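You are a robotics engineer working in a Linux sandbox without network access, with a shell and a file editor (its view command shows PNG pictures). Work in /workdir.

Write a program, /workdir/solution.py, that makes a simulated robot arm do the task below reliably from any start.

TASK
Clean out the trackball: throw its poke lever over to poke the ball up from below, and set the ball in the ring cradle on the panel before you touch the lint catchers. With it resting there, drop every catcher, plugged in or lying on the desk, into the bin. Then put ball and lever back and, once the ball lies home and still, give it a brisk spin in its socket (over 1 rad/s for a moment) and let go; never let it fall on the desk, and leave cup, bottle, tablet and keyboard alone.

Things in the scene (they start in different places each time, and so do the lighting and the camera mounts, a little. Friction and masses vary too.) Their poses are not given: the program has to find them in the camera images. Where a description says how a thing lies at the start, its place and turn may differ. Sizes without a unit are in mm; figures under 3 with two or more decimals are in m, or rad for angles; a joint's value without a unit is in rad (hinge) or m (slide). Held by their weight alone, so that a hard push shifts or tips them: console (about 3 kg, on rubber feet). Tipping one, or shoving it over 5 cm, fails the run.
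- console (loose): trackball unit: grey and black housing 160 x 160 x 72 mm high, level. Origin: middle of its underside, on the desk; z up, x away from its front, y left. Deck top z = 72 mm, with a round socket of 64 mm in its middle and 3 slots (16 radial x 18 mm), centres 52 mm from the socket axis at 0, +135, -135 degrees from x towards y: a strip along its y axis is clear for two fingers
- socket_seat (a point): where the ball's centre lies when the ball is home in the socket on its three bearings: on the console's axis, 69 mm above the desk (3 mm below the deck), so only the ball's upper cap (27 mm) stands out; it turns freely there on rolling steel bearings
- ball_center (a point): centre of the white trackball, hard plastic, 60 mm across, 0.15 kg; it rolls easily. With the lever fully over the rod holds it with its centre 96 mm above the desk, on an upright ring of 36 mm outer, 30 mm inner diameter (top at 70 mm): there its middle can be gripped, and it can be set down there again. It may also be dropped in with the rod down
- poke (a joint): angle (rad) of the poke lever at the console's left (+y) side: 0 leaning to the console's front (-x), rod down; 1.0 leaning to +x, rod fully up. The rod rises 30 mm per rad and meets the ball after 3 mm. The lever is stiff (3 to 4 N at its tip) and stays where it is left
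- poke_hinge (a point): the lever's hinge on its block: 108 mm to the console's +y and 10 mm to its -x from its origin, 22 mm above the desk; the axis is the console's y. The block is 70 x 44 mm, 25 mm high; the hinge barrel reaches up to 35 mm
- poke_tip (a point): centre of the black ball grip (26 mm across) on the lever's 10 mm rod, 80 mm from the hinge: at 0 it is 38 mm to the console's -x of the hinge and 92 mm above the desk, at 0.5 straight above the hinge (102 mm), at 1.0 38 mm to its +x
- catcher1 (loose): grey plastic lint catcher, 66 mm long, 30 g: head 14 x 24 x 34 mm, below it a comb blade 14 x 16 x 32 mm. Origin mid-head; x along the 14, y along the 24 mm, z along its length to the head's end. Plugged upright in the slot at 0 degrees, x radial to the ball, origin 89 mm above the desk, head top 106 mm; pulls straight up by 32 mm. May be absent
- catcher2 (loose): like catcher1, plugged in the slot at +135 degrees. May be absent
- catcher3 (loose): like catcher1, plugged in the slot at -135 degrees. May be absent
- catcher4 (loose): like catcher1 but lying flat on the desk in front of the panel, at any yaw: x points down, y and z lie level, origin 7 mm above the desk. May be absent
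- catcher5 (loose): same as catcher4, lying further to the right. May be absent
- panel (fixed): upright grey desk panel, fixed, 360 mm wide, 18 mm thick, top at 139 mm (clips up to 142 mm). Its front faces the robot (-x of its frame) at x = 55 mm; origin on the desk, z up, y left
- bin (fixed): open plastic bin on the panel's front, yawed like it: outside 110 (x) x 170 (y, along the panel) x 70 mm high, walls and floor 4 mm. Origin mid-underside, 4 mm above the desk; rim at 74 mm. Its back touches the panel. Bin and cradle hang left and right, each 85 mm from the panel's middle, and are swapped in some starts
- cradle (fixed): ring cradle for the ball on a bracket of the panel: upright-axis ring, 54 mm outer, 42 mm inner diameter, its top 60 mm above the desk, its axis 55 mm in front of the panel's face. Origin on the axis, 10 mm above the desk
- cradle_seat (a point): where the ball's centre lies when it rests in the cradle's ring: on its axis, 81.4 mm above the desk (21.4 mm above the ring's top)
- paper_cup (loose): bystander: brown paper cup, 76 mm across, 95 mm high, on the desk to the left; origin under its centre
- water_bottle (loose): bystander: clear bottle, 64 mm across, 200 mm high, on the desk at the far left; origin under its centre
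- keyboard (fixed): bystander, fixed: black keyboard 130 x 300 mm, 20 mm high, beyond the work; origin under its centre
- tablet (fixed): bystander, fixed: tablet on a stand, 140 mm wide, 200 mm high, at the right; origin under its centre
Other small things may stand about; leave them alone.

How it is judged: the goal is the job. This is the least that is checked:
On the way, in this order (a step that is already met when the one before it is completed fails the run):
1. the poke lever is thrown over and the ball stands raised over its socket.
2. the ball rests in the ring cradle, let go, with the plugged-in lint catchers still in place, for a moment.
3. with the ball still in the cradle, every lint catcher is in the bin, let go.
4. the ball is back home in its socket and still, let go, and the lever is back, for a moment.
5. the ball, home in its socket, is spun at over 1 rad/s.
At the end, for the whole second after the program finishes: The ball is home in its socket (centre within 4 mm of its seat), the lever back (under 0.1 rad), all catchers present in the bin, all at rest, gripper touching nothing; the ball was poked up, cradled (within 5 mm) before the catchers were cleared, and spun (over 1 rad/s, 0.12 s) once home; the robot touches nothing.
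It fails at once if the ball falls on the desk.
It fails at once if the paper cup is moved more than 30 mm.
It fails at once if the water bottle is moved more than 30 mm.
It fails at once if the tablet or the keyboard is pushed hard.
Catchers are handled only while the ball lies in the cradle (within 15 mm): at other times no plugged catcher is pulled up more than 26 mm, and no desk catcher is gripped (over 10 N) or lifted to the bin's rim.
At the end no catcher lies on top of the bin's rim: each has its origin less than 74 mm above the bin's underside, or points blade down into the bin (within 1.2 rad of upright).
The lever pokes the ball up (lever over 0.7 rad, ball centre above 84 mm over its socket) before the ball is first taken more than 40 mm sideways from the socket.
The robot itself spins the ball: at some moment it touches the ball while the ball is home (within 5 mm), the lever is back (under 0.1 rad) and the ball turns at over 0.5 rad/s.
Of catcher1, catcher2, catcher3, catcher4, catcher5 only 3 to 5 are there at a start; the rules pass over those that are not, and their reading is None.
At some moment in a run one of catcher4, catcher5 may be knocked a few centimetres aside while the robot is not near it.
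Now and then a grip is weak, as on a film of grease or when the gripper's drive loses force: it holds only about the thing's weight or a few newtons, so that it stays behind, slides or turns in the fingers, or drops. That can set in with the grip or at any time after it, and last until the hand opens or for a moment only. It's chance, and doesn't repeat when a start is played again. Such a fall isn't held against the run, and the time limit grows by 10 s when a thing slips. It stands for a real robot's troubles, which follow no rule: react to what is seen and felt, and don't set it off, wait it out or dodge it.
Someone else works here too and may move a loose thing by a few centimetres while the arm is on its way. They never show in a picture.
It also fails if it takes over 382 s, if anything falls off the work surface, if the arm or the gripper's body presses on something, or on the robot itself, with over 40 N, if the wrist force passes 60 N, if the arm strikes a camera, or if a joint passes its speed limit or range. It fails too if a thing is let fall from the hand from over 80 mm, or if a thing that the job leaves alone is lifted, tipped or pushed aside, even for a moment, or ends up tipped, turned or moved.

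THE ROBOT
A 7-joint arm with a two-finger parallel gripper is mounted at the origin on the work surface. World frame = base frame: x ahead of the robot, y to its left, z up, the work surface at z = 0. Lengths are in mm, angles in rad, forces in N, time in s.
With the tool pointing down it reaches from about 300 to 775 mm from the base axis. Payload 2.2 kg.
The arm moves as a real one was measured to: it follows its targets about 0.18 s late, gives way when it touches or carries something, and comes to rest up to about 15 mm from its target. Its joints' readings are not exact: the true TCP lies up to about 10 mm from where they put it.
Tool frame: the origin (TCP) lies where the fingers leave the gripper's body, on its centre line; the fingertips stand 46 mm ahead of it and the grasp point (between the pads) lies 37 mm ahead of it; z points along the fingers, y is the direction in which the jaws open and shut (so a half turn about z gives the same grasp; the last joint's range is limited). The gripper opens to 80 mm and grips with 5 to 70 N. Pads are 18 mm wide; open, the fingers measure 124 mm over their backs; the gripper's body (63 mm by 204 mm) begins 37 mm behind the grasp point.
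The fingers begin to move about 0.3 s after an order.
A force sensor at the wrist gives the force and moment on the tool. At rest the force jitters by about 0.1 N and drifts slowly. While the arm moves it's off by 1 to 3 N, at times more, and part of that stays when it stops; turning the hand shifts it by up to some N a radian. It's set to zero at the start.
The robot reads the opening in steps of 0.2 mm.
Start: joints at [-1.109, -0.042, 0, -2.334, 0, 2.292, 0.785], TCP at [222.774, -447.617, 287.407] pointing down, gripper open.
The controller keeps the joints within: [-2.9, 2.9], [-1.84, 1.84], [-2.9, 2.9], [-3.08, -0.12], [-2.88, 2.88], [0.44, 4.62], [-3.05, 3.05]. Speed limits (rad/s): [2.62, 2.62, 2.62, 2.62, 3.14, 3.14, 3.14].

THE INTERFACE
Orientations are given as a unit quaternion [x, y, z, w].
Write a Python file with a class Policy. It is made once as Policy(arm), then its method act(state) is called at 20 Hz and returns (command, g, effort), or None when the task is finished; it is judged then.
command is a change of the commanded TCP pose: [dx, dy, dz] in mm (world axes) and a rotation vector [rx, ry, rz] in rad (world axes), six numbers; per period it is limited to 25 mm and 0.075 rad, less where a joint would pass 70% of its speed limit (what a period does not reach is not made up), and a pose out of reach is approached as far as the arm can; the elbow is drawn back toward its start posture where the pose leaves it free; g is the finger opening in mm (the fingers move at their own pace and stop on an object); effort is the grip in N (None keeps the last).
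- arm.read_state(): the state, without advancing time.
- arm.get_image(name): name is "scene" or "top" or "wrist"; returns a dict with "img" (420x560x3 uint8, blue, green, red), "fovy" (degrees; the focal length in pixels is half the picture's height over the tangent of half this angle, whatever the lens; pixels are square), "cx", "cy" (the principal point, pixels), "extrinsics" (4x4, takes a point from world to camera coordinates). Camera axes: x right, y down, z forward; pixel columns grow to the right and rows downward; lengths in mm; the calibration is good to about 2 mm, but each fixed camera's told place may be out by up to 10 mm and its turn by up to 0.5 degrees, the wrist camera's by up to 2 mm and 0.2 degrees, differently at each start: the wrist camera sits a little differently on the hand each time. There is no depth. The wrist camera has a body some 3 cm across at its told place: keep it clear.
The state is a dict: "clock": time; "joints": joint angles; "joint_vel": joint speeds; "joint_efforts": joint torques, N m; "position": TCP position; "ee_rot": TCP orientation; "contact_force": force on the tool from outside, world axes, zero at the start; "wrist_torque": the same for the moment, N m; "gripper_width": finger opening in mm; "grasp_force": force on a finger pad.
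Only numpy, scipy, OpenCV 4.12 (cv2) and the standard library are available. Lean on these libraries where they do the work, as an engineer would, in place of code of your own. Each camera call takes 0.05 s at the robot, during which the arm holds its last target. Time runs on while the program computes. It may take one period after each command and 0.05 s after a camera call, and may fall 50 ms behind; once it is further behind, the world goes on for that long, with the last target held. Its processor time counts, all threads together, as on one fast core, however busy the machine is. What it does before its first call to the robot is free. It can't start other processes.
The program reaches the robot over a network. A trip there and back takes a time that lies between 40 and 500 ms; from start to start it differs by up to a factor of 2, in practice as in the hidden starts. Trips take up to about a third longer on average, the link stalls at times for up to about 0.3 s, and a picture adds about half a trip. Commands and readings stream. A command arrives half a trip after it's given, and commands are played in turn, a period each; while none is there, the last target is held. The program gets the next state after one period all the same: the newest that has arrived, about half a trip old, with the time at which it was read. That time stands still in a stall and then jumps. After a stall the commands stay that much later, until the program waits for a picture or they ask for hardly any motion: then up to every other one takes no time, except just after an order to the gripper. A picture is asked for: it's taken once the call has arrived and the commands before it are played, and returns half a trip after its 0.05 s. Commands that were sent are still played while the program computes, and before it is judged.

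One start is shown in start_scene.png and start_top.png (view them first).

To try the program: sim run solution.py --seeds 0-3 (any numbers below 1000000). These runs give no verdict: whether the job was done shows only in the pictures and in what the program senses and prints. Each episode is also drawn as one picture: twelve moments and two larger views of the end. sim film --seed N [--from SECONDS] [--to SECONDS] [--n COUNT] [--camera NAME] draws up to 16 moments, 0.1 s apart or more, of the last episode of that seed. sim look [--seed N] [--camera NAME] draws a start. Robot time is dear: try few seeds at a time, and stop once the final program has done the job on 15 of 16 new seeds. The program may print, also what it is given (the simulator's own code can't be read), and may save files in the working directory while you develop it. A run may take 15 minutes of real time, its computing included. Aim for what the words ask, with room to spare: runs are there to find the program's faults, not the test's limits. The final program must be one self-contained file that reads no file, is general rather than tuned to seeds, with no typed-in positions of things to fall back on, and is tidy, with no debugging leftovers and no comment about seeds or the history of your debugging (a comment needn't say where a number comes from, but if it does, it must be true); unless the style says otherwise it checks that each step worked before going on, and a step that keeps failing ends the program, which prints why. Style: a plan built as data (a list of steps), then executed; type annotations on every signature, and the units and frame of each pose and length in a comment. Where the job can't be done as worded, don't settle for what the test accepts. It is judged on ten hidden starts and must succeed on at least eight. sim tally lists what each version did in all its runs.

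View /workdir/start_scene.png

View /workdir/start_top.png

```bash
cd /workdir; ls -la; sim --help; sim run --help; sim film --help; sim look --help; nproc; python3 -V
```

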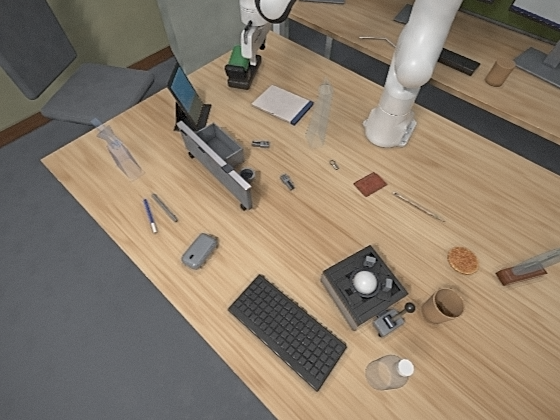

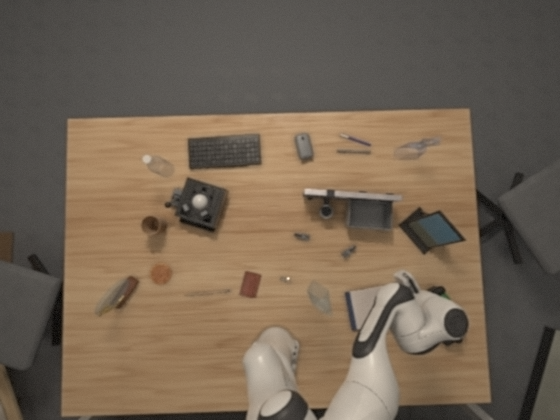

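```text
total 644
drwxr-xr-x  3 agent agent   4096 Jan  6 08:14 .
drwxr-xr-x 23 root  root    4096 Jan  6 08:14 ..
drwxr-xr-x  2 agent agent   4096 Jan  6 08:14 pics
-rw-r--r--  1 agent agent 364117 Jan  1  1970 start_scene.png
-rw-r--r--  1 agent agent 281783 Jan  1  1970 start_top.png
usage: sim [-h] {run,look,film,tally} ...

positional arguments:
  {run,look,film,tally}

options:
  -h, --help            show this help message and exit
usage: sim run [-h] [--seeds SEEDS] [--film] program

positional arguments:
  program

options:
  -h, --help     show this help message and exit
  --seeds SEEDS
  --film
usage: sim film [-h] [--seed SEED] [--from START] [--to STOP] [--n N]
                [--camera CAMERA]

options:
  -h, --help       show this help message and exit
  --seed SEED
  --from START
  --to STOP
  --n N
  --camera CAMERA
usage: sim look [-h] [--seed SEED] [--camera CAMERA]

options:
  -h, --help       show this help message and exit
  --seed SEED
  --camera CAMERA
4
Python 3.13.15
```

```bash
cd /workdir; for s in 0 1 2 3; do sim look --seed $s; done; sim look --seed 0 --camera wrist; ls -la pics; sim tally; python3 -c "import scipy,numpy,cv2;print(scipy.__version__,numpy.__version__,cv2.__version__)"; pip list 2>/dev/null
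```

```text
picture: /workdir/pics/look_1.png
picture: /workdir/pics/look_2.png
picture: /workdir/pics/look_3.png
picture: /workdir/pics/look_4.png
picture: /workdir/pics/look_5.png
total 1716
drwxr-xr-x 2 agent agent   4096 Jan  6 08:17 .
drwxr-xr-x 3 agent agent   4096 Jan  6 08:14 ..
-rw-r--r-- 1 agent agent 357709 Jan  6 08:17 look_1.png
-rw-r--r-- 1 agent agent 371145 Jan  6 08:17 look_2.png
-rw-r--r-- 1 agent agent 359215 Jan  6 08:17 look_3.png
-rw-r--r-- 1 agent agent 364823 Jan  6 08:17 look_4.png
-rw-r--r-- 1 agent agent 286326 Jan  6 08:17 look_5.png
no runs yet
1.16.1 2.3.5 4.12.0
```

```bash
cd /workdir; python3 -c "
import cv2,numpy as np
I=[cv2.imread(f'pics/look_{i}.png') for i in range(1,6)]
print([i.shape for i in I])
cv2.imwrite('m.png',np.vstack([np.hstack(I[:2]),np.hstack(I[2:4])]))"
```

View /workdir/m.png

View /workdir/pics/look_5.png

```text
[(420, 560, 3), (420, 560, 3), (420, 560, 3), (420, 560, 3), (420, 560, 3)]
```

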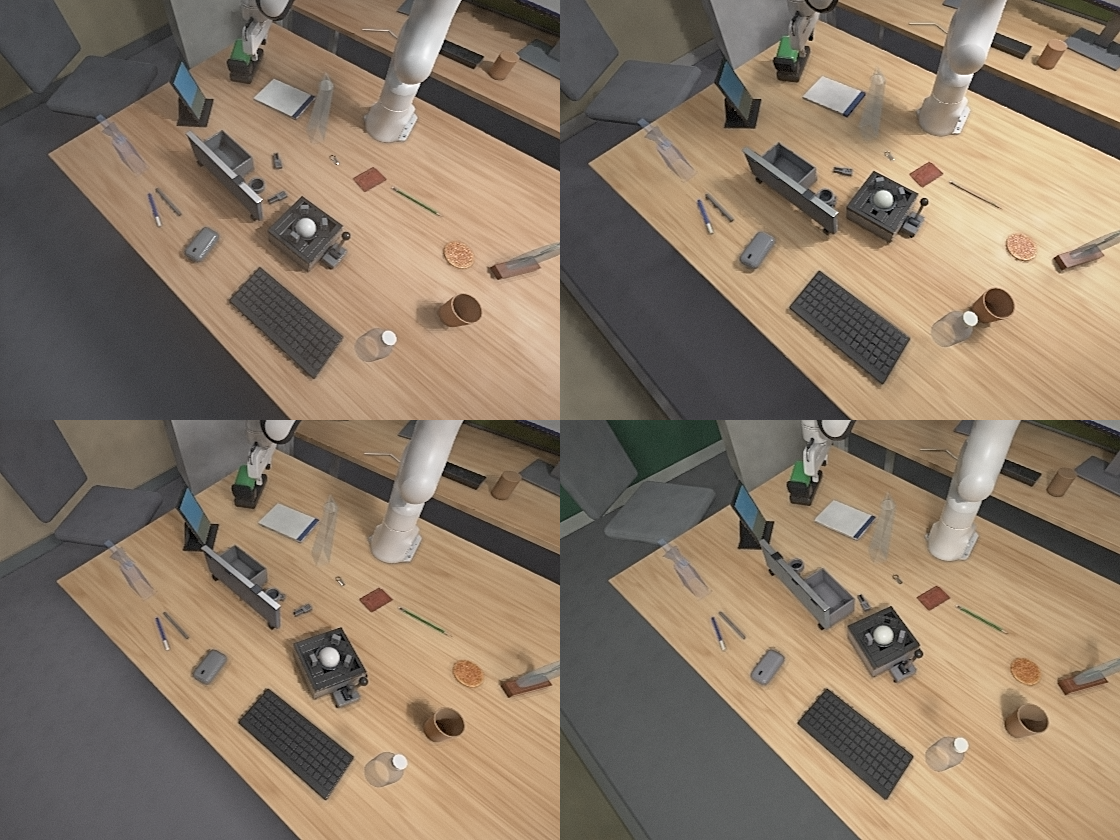

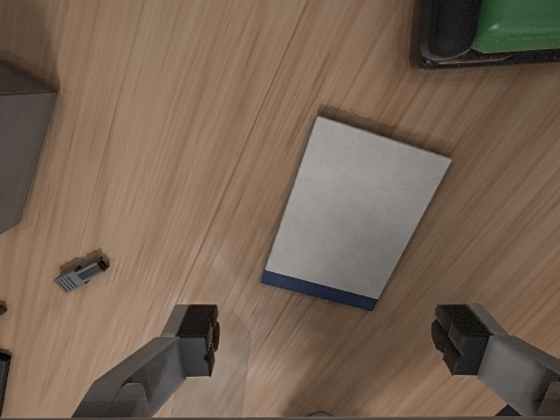

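```bash
cd /workdir; mkdir -p data; cat > probe0.py <<'E'
import numpy as np, pickle, time, os
class Policy:
    def __init__(s, arm):
        s.arm=arm
    def act(s, st):
        np.set_printoptions(precision=3,suppress=True)
        d={'state':st}
        for n in ('top','scene','wrist'):
            d[n]=s.arm.get_image(n)
            print(n,{k:v for k,v in d[n].items() if k!='img'}, s.arm.read_state()['clock'])
        print(st, os.getcwd())
        pickle.dump(d,open('/workdir/data/p0_%d.pkl'%(time.time()*1000),'wb'))
        return None
E
time sim run probe0.py --seeds 0-1; ls data pics
```

```text
seed 0: ran (2.33 s)
  peaks (forces smoothed over 0.04 s; joint_speed as a share of its limit): {'wrist_N': 0.04, 'joint_speed': 0.0}
  printed:
    top {'fovy': 67.79223748926118, 'cx': 282.24862752894177, 'cy': 207.49163172410425, 'extrinsics': array([[  -0.01 ,   -1.   ,    0.002,  -39.305],
           [  -0.996,    0.01 ,   -0.087,  575.571],
           [   0.087,   -0.003,   -0.996, 1212.329],
           [   0.   ,    0.   ,    0.   ,    1.   ]])} 0.2333
    scene {'fovy': 68.17710543246905, 'cx': 281.96284739545894, 'cy': 205.3742105030447, 'extrinsics': array([[  -0.671,    0.742,    0.01 ,  390.771],
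           [   0.635,    0.581,   -0.509, -293.263],
           [  -0.384,   -0.335,   -0.861, 1220.995],
           [   0.   ,    0.   ,    0.   ,    1.   ]])} 0.6
    wrist {'fovy': 68.61004018132643, 'cx': 279.736982387371, 'cy': 204.66133764588866, 'extrinsics': array([[ -0.895,  -0.447,   0.001,  15.582],
           [ -0.414,   0.831,   0.372, 414.696],
           [ -0.167,   0.333,  -0.928, 525.593],
           [  0.   ,   0.   ,   0.   ,   1.   ]])} 0.9333
    {'clock': 0.0, 'joints': array([-1.109, -0.043,  0.   , -2.337, -0.   ,  2.292,  0.785]), 'joint_vel': array([-0.003, -0.001, -0.003,  0.   ,  0.002,  0.005,  0.001]), 'joint_efforts': array([ -0.022, -26.833,  -0.04 ,  21.112,   0.467,   2.383,   0.011]), 'position': array([ 222.273, -446.591,  286.433]), 'ee_rot': array([ 0.85 , -0.527, -0.001, -0.001]), 'contact_force': array([0., 0., 0.]), 'wrist_torque': array([-0.002, -0.001, -0.002]), 'grasp_force': 0.0, 'gripper_width': 80.608} /workdir
seed 1: ran (1.99 s)
  peaks (forces smoothed over 0.04 s; joint_speed as a share of its limit): {'wrist_N': 0.04, 'joint_speed': 0.0}
  printed:
    top {'fovy': 67.79223748926118, 'cx': 282.24862752894177, 'cy': 207.49163172410425, 'extrinsics': array([[  -0.02 ,   -1.   ,   -0.005,  -14.094],
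           [  -0.995,    0.02 ,   -0.096,  566.661],
           [   0.097,    0.004,   -0.995, 1226.868],
           [   0.   ,    0.   ,    0.   ,    1.   ]])} 0.1667
    scene {'fovy': 68.17710543246905, 'cx': 281.96284739545894, 'cy': 205.3742105030447, 'extrinsics': array([[  -0.631,    0.776,    0.006,  367.285],
           [   0.666,    0.546,   -0.508, -326.777],
           [  -0.397,   -0.316,   -0.862, 1187.802],
           [   0.   ,    0.   ,    0.   ,    1.   ]])} 0.3917
    wrist {'fovy': 68.61004018132643, 'cx': 279.736982387371, 'cy': 204.66133764588866, 'extrinsics': array([[ -0.895,  -0.447,   0.001,  15.579],
           [ -0.414,   0.831,   0.372, 414.695],
           [ -0.167,   0.333,  -0.928, 525.594],
           [  0.   ,   0.   ,   0.   ,   1.   ]])} 0.6333
    {'clock': 0.0, 'joints': array([-1.109, -0.043,  0.   , -2.337,  0.   ,  2.292,  0.785]), 'joint_vel': array([-0.003, -0.   ,  0.004,  0.003,  0.002,  0.002,  0.002]), 'joint_efforts': array([ -0.019, -26.809,  -0.029,  21.14 ,   0.488,   2.392,   0.011]), 'position': array([ 222.269, -446.594,  286.417]), 'ee_rot': array([ 0.85 , -0.527, -0.001, -0.001]), 'contact_force': array([0., 0., 0.]), 'wrist_torque': array([ 0.002, -0.006,  0.002]), 'grasp_force': 0.0, 'gripper_width': 80.608} /workdir
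2 run
data:
p0_1799223505158.pkl
p0_1799223505455.pkl

pics:
look_1.png
look_2.png
look_3.png
look_4.png
look_5.png

real	0m3.410s
user	0m0.032s
sys	0m0.000s
```

```bash
cd /workdir; python3 -c "
import pickle,glob,numpy as np,cv2
from scipy.spatial.transform import Rotation as R
np.set_printoptions(precision=3,suppress=True)
for f in sorted(glob.glob('data/p0*')):
    d=pickle.load(open(f,'rb'));s=d['state']
    T=np.eye(4);T[:3,:3]=R.from_quat(s['ee_rot']).as_matrix();T[:3,3]=s['position']
    print(T);print(np.linalg.inv(T)@np.linalg.inv(d['wrist']['extrinsics']))
    for n in('top','scene'):print(np.linalg.inv(d[n]['extrinsics'])[:3,3])
    cv2.imwrite('m.png',cv2.resize(d['top']['img'][90:400,60:500],None,fx=3,fy=3,interpolation=cv2.INTER_CUBIC))
"; for s in 4 5 6 7 8 9 10 11 12; do sim look --seed $s --camera top; done;  python3 -c "
import cv2,numpy as np
I=[cv2.resize(cv2.imread(f'pics/look_{i}.png')[110:340,110:470],None,fx=1.5,fy=1.5) for i in range(6,15)]
cv2.imwrite('m2.png',np.vstack([np.hstack(I[:3]),np.hstack(I[3:6]),np.hstack(I[6:])]))"
```

View /workdir/m.png

View /workdir/m2.png

```text
[[   0.446   -0.895   -0.001  222.269]
 [  -0.895   -0.446    0.002 -446.594]
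 [  -0.003   -0.      -1.     286.417]
 [   0.       0.       0.       1.   ]]
[[  0.001  -0.929  -0.37   81.578]
 [  1.      0.001   0.001 -16.653]
 [ -0.001  -0.37    0.929 -47.185]
 [  0.      0.      0.      1.   ]]
[ 445.223  -29.95  1275.691]
[921.129 269.397 855.278]
[[   0.446   -0.895   -0.001  222.273]
 [  -0.895   -0.446    0.002 -446.591]
 [  -0.003    0.      -1.     286.433]
 [   0.       0.       0.       1.   ]]
[[  0.001  -0.929  -0.37   81.579]
 [  1.      0.001   0.002 -16.653]
 [ -0.001  -0.37    0.929 -47.17 ]
 [  0.      0.      0.      1.   ]]
[ 467.676  -42.032 1257.808]
[916.606 289.643 897.483]
picture: /workdir/pics/look_6.png
picture: /workdir/pics/look_7.png
picture: /workdir/pics/look_8.png
picture: /workdir/pics/look_9.png
picture: /workdir/pics/look_10.png
picture: /workdir/pics/look_11.png
picture: /workdir/pics/look_12.png
picture: /workdir/pics/look_13.png
picture: /workdir/pics/look_14.png
```

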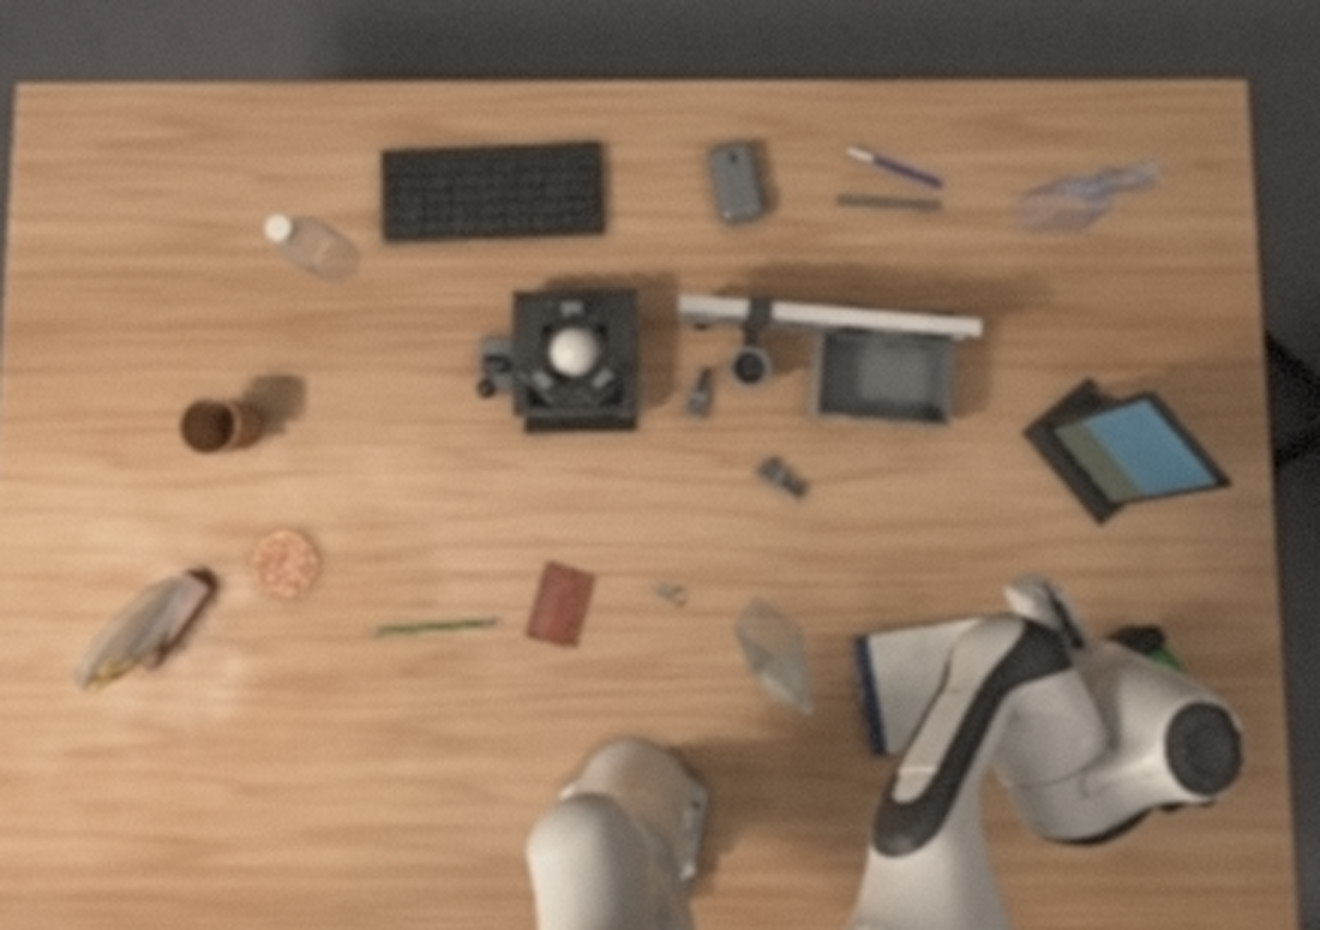

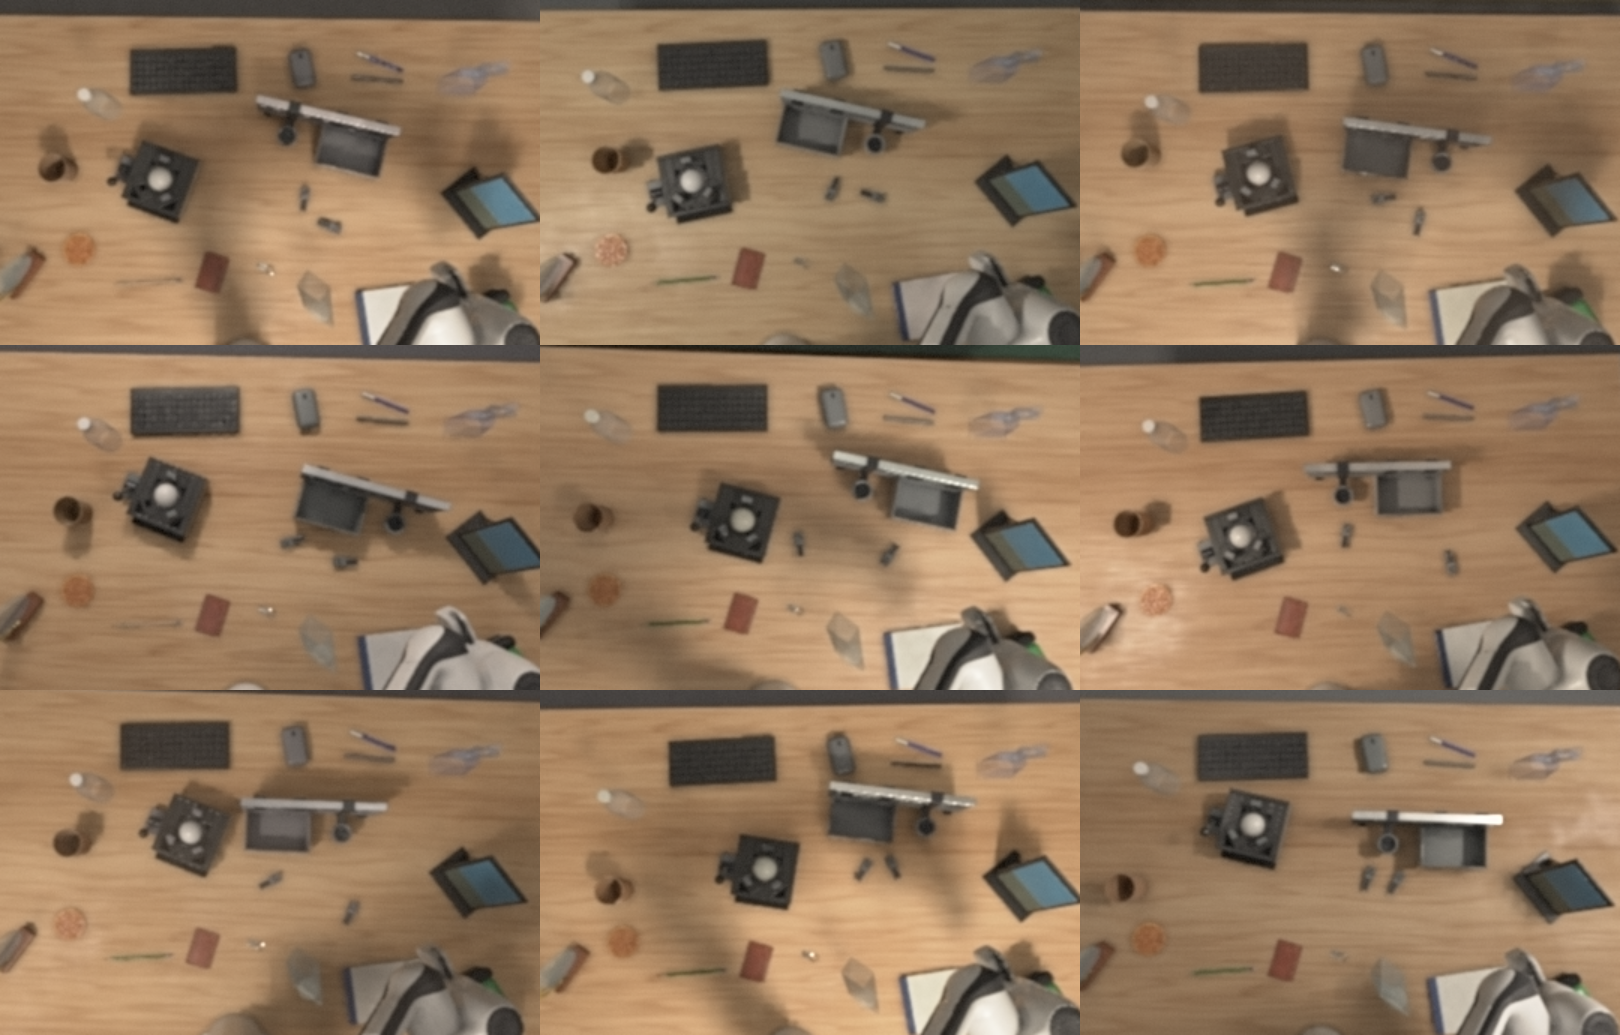

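```bash
cd /workdir; cat > probe1.py <<'E'
import numpy as np, pickle, time, cv2
from scipy.spatial.transform import Rotation as R
def rot(yaw,tilt=0):
    return R.from_euler('z',yaw)*R.from_euler('y',-tilt)*R.from_euler('x',np.pi)
class Policy:
    def __init__(s, arm):
        s.arm=arm; s.gen=s.run(); s.log=[]; s.pics=[]; s.g=80
    def act(s, st):
        s.st=st
        try: c=next(s.gen)
        except StopIteration:
            pickle.dump((s.log,s.pics),open('/workdir/data/p1_%d.pkl'%(time.time()*1000),'wb')); return None
        s.log.append((st,s.p.copy(),s.r.as_quat()))
        return c,s.g,20
    def move(s,p,r,v=250):
        p=np.array(p,float);p0=s.p.copy();r0=s.r;rv=(r*r0.inv()).as_rotvec()
        T=max(1.6*np.linalg.norm(p-p0)/v,1.6*np.linalg.norm(rv)/1.0,0.2);n=int(T*20)+1
        for i in range(1,n+1):
            u=(1-np.cos(np.pi*i/n))/2
            pn=p0+u*(p-p0);rn=R.from_rotvec(u*rv)*r0
            c=np.r_[pn-s.p,(rn*s.r.inv()).as_rotvec()];s.p=pn;s.r=rn
            yield c
    def wait(s,t):
        for i in range(int(t*20)): yield np.zeros(6)
    def pic(s,n='wrist'):
        d=s.arm.get_image(n);d['name']=n;d['state']=s.arm.read_state();s.pics.append(d)
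        st=d['state']
        print(n,st['clock'],np.round(st['position']-s.p,1),np.round((R.from_quat(st['ee_rot'])*s.r.inv()).as_rotvec(),3),np.round(st['contact_force'],1))
        return d
    def run(s):
        s.p=s.st['position'].copy();s.r=R.from_quat(s.st['ee_rot'])
        d=s.pic('top');s.pic('scene')
        g=d['img'].min(2).astype(np.float32)
        sc=cv2.blur(g,(9,9))-2*cv2.blur(d['img'][...,2].astype(np.float32),(29,29))
        sc[:160]=-999;sc[260:]=-999;sc[:,:150]=-999;sc[:,290:]=-999
        v,u=np.unravel_index(sc.argmax(),sc.shape)
        f=210/np.tan(np.radians(d['fovy']/2));T=np.linalg.inv(d['extrinsics'])
        ray=T[:3,:3]@[(u-d['cx'])/f,(v-d['cy'])/f,1];b=T[:3,3]+ray*(80-T[2,3])/ray[2];print(b)
        yield from s.move([420,-250,330],rot(0))
        for p,r in [([480,-200,330],rot(0,.3)),([450,-120,260],rot(0,.3)),([450,-260,260],rot(0,.3)),([430,-120,200],rot(0,0)),([430,-120,220],rot(1.5,0)),
            ([b[0],b[1],330],rot(0,0)),([b[0]-30,b[1],240],rot(0,.3)),([b[0],b[1],200],rot(0,0)),([b[0],b[1],240],rot(-1.4,0)),([b[0],b[1]+60,260],rot(1.4,0))]:
            yield from s.move(p,r); yield from s.wait(1.2); s.pic()
        yield from s.move([b[0],b[1],220],rot(0)); yield from s.wait(1.)
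        s.g=0
        for ax in range(3):
            for dd in (1,1,2,-1,-1,-2):
                q=s.p.copy();q[ax]+=dd
                yield from s.move(q,s.r); yield from s.wait(.6)
        s.pic()
E
time sim run probe1.py --seeds 1-1;  sim run probe1.py --seeds 7-7; ls data pics
```

```text
seed 1: ran (52.91 s)
  peaks (forces smoothed over 0.04 s; joint_speed as a share of its limit): {'wrist_N': 1.63, 'joint_speed': 0.49}; upsets: ['catcher5 knocked at 44.1 s']
  printed:
    top 0.1667 [ 0. -0.  0.] [-0.  0.  0.] [-0.   0.1 -0. ]
    scene 0.3917 [0. 0. 0.] [0. 0. 0.] [-0.  -0.1 -0. ]
    [446.47051743  76.55622443  80.        ]
    wrist 4.175 [-1.4  0.7  0.6] [ 0.005  0.014 -0.01 ] [0.2 1.4 0.3]
    wrist 6.4 [ 1.4 -2.  -4.4] [0.004 0.015 0.02 ] [0.  1.3 0.5]
    wrist 8.7417 [-5.   3.3 -2.3] [-0.012  0.002 -0.012] [0.2 1.3 0.5]
    wrist 11.1917 [ 0.8 -0.7 -0.2] [ 0.01  -0.014  0.011] [0.6 1.3 0.2]
    wrist 15.0833 [-1.1  1.7 -8.6] [ 0.009 -0.003 -0.022] [-0.8  2.2 -0.1]
    wrist 19.0167 [-0.2 -1.1 -7. ] [ 0.01  -0.005  0.017] [ 0.5  1.  -0.1]
    wrist 21.1 [-1.9 -2.5 -3.1] [-0.003  0.017  0.012] [0.2 1.2 0.4]
    wrist 23.0083 [-4.4 -1.8 -3.7] [-0.012 -0.012 -0.01 ] [0.6 1.3 0.2]
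    wrist 26.6917 [-1.  -3.3 -9.2] [-0.011 -0.     0.024] [-0.3 -0.1  0.1]
    wrist 32.7583 [-0.7 -1.5 -8.6] [-0.006 -0.006 -0.015] [-0.9  2.2  0.1]
    wrist 51.5583 [-0.7 -0.7  0.8] [-0.008  0.009  0.019] [0.5 1.3 0.2]
seed 1 drawn, picture: /workdir/pics/film_3_1.png
1 run
seed 7: ran (54.04 s)
  peaks (forces smoothed over 0.04 s; joint_speed as a share of its limit): {'wrist_N': 1.76, 'joint_speed': 0.45}; upsets: ['catcher4 knocked at 33.3 s']
  printed:
    top 0.2 [ 0. -0.  0.] [-0. -0.  0.] [-0.  -0.3  0.1]
    scene 0.5083 [ 0. -0.  0.] [-0. -0. -0.] [-0.  -0.1 -0.1]
    [553.66600458 218.5788753   80.        ]
    wrist 4.475 [-1.4  0.8  0.6] [ 0.005  0.014 -0.01 ] [-0.7  0.3 -0.2]
    wrist 6.725 [ 1.4 -2.1 -4.4] [0.004 0.015 0.02 ] [-0.7  0.4  0.1]
    wrist 9.1417 [-5.   3.3 -2.3] [-0.012  0.002 -0.012] [-0.6  0.3 -0. ]
    wrist 11.8333 [ 0.8 -0.8 -0.2] [ 0.01  -0.014  0.011] [-0.4  0.3 -0.1]
    wrist 15.8 [-1.1  1.6 -8.6] [ 0.009 -0.003 -0.022] [-1.4 -0.4 -0.4]
    wrist 19.7667 [-4.5 -3.3 -4.2] [ 0.006 -0.008  0.017] [-0.8  0.3 -0.2]
    wrist 21.9167 [ 1.1 -1.2 -7.1] [-0.008  0.018  0.012] [-0.9  0.4 -0. ]
    wrist 24.0083 [-3.6 -3.  -4.4] [-0.011 -0.015 -0.012] [-0.7  0.2 -0.3]
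    wrist 27.7667 [-0.8 -1.9 -9.7] [-0.009 -0.003  0.021] [ 0.2 -0.1 -0.2]
    wrist 33.775 [-4.7 -3.1 -3.4] [-0.002 -0.012 -0.015] [-1.3 -0.2  0.1]
    wrist 52.6667 [-0.7 -0.2 -0.5] [0.003 0.015 0.01 ] [-0.6  0.3 -0.3]
seed 7 drawn, picture: /workdir/pics/film_4_7.png
1 run
data:
p0_1799223505158.pkl
p0_1799223505455.pkl
p1_1799223665164.pkl
p1_1799223709111.pkl

pics:
film_3_1.png
film_4_7.png
look_1.png
look_10.png
look_11.png
look_12.png
look_13.png
look_14.png
look_2.png
look_3.png
look_4.png
look_5.png
look_6.png
look_7.png
look_8.png
look_9.png

real	0m46.841s
user	0m0.023s
sys	0m0.012s
```

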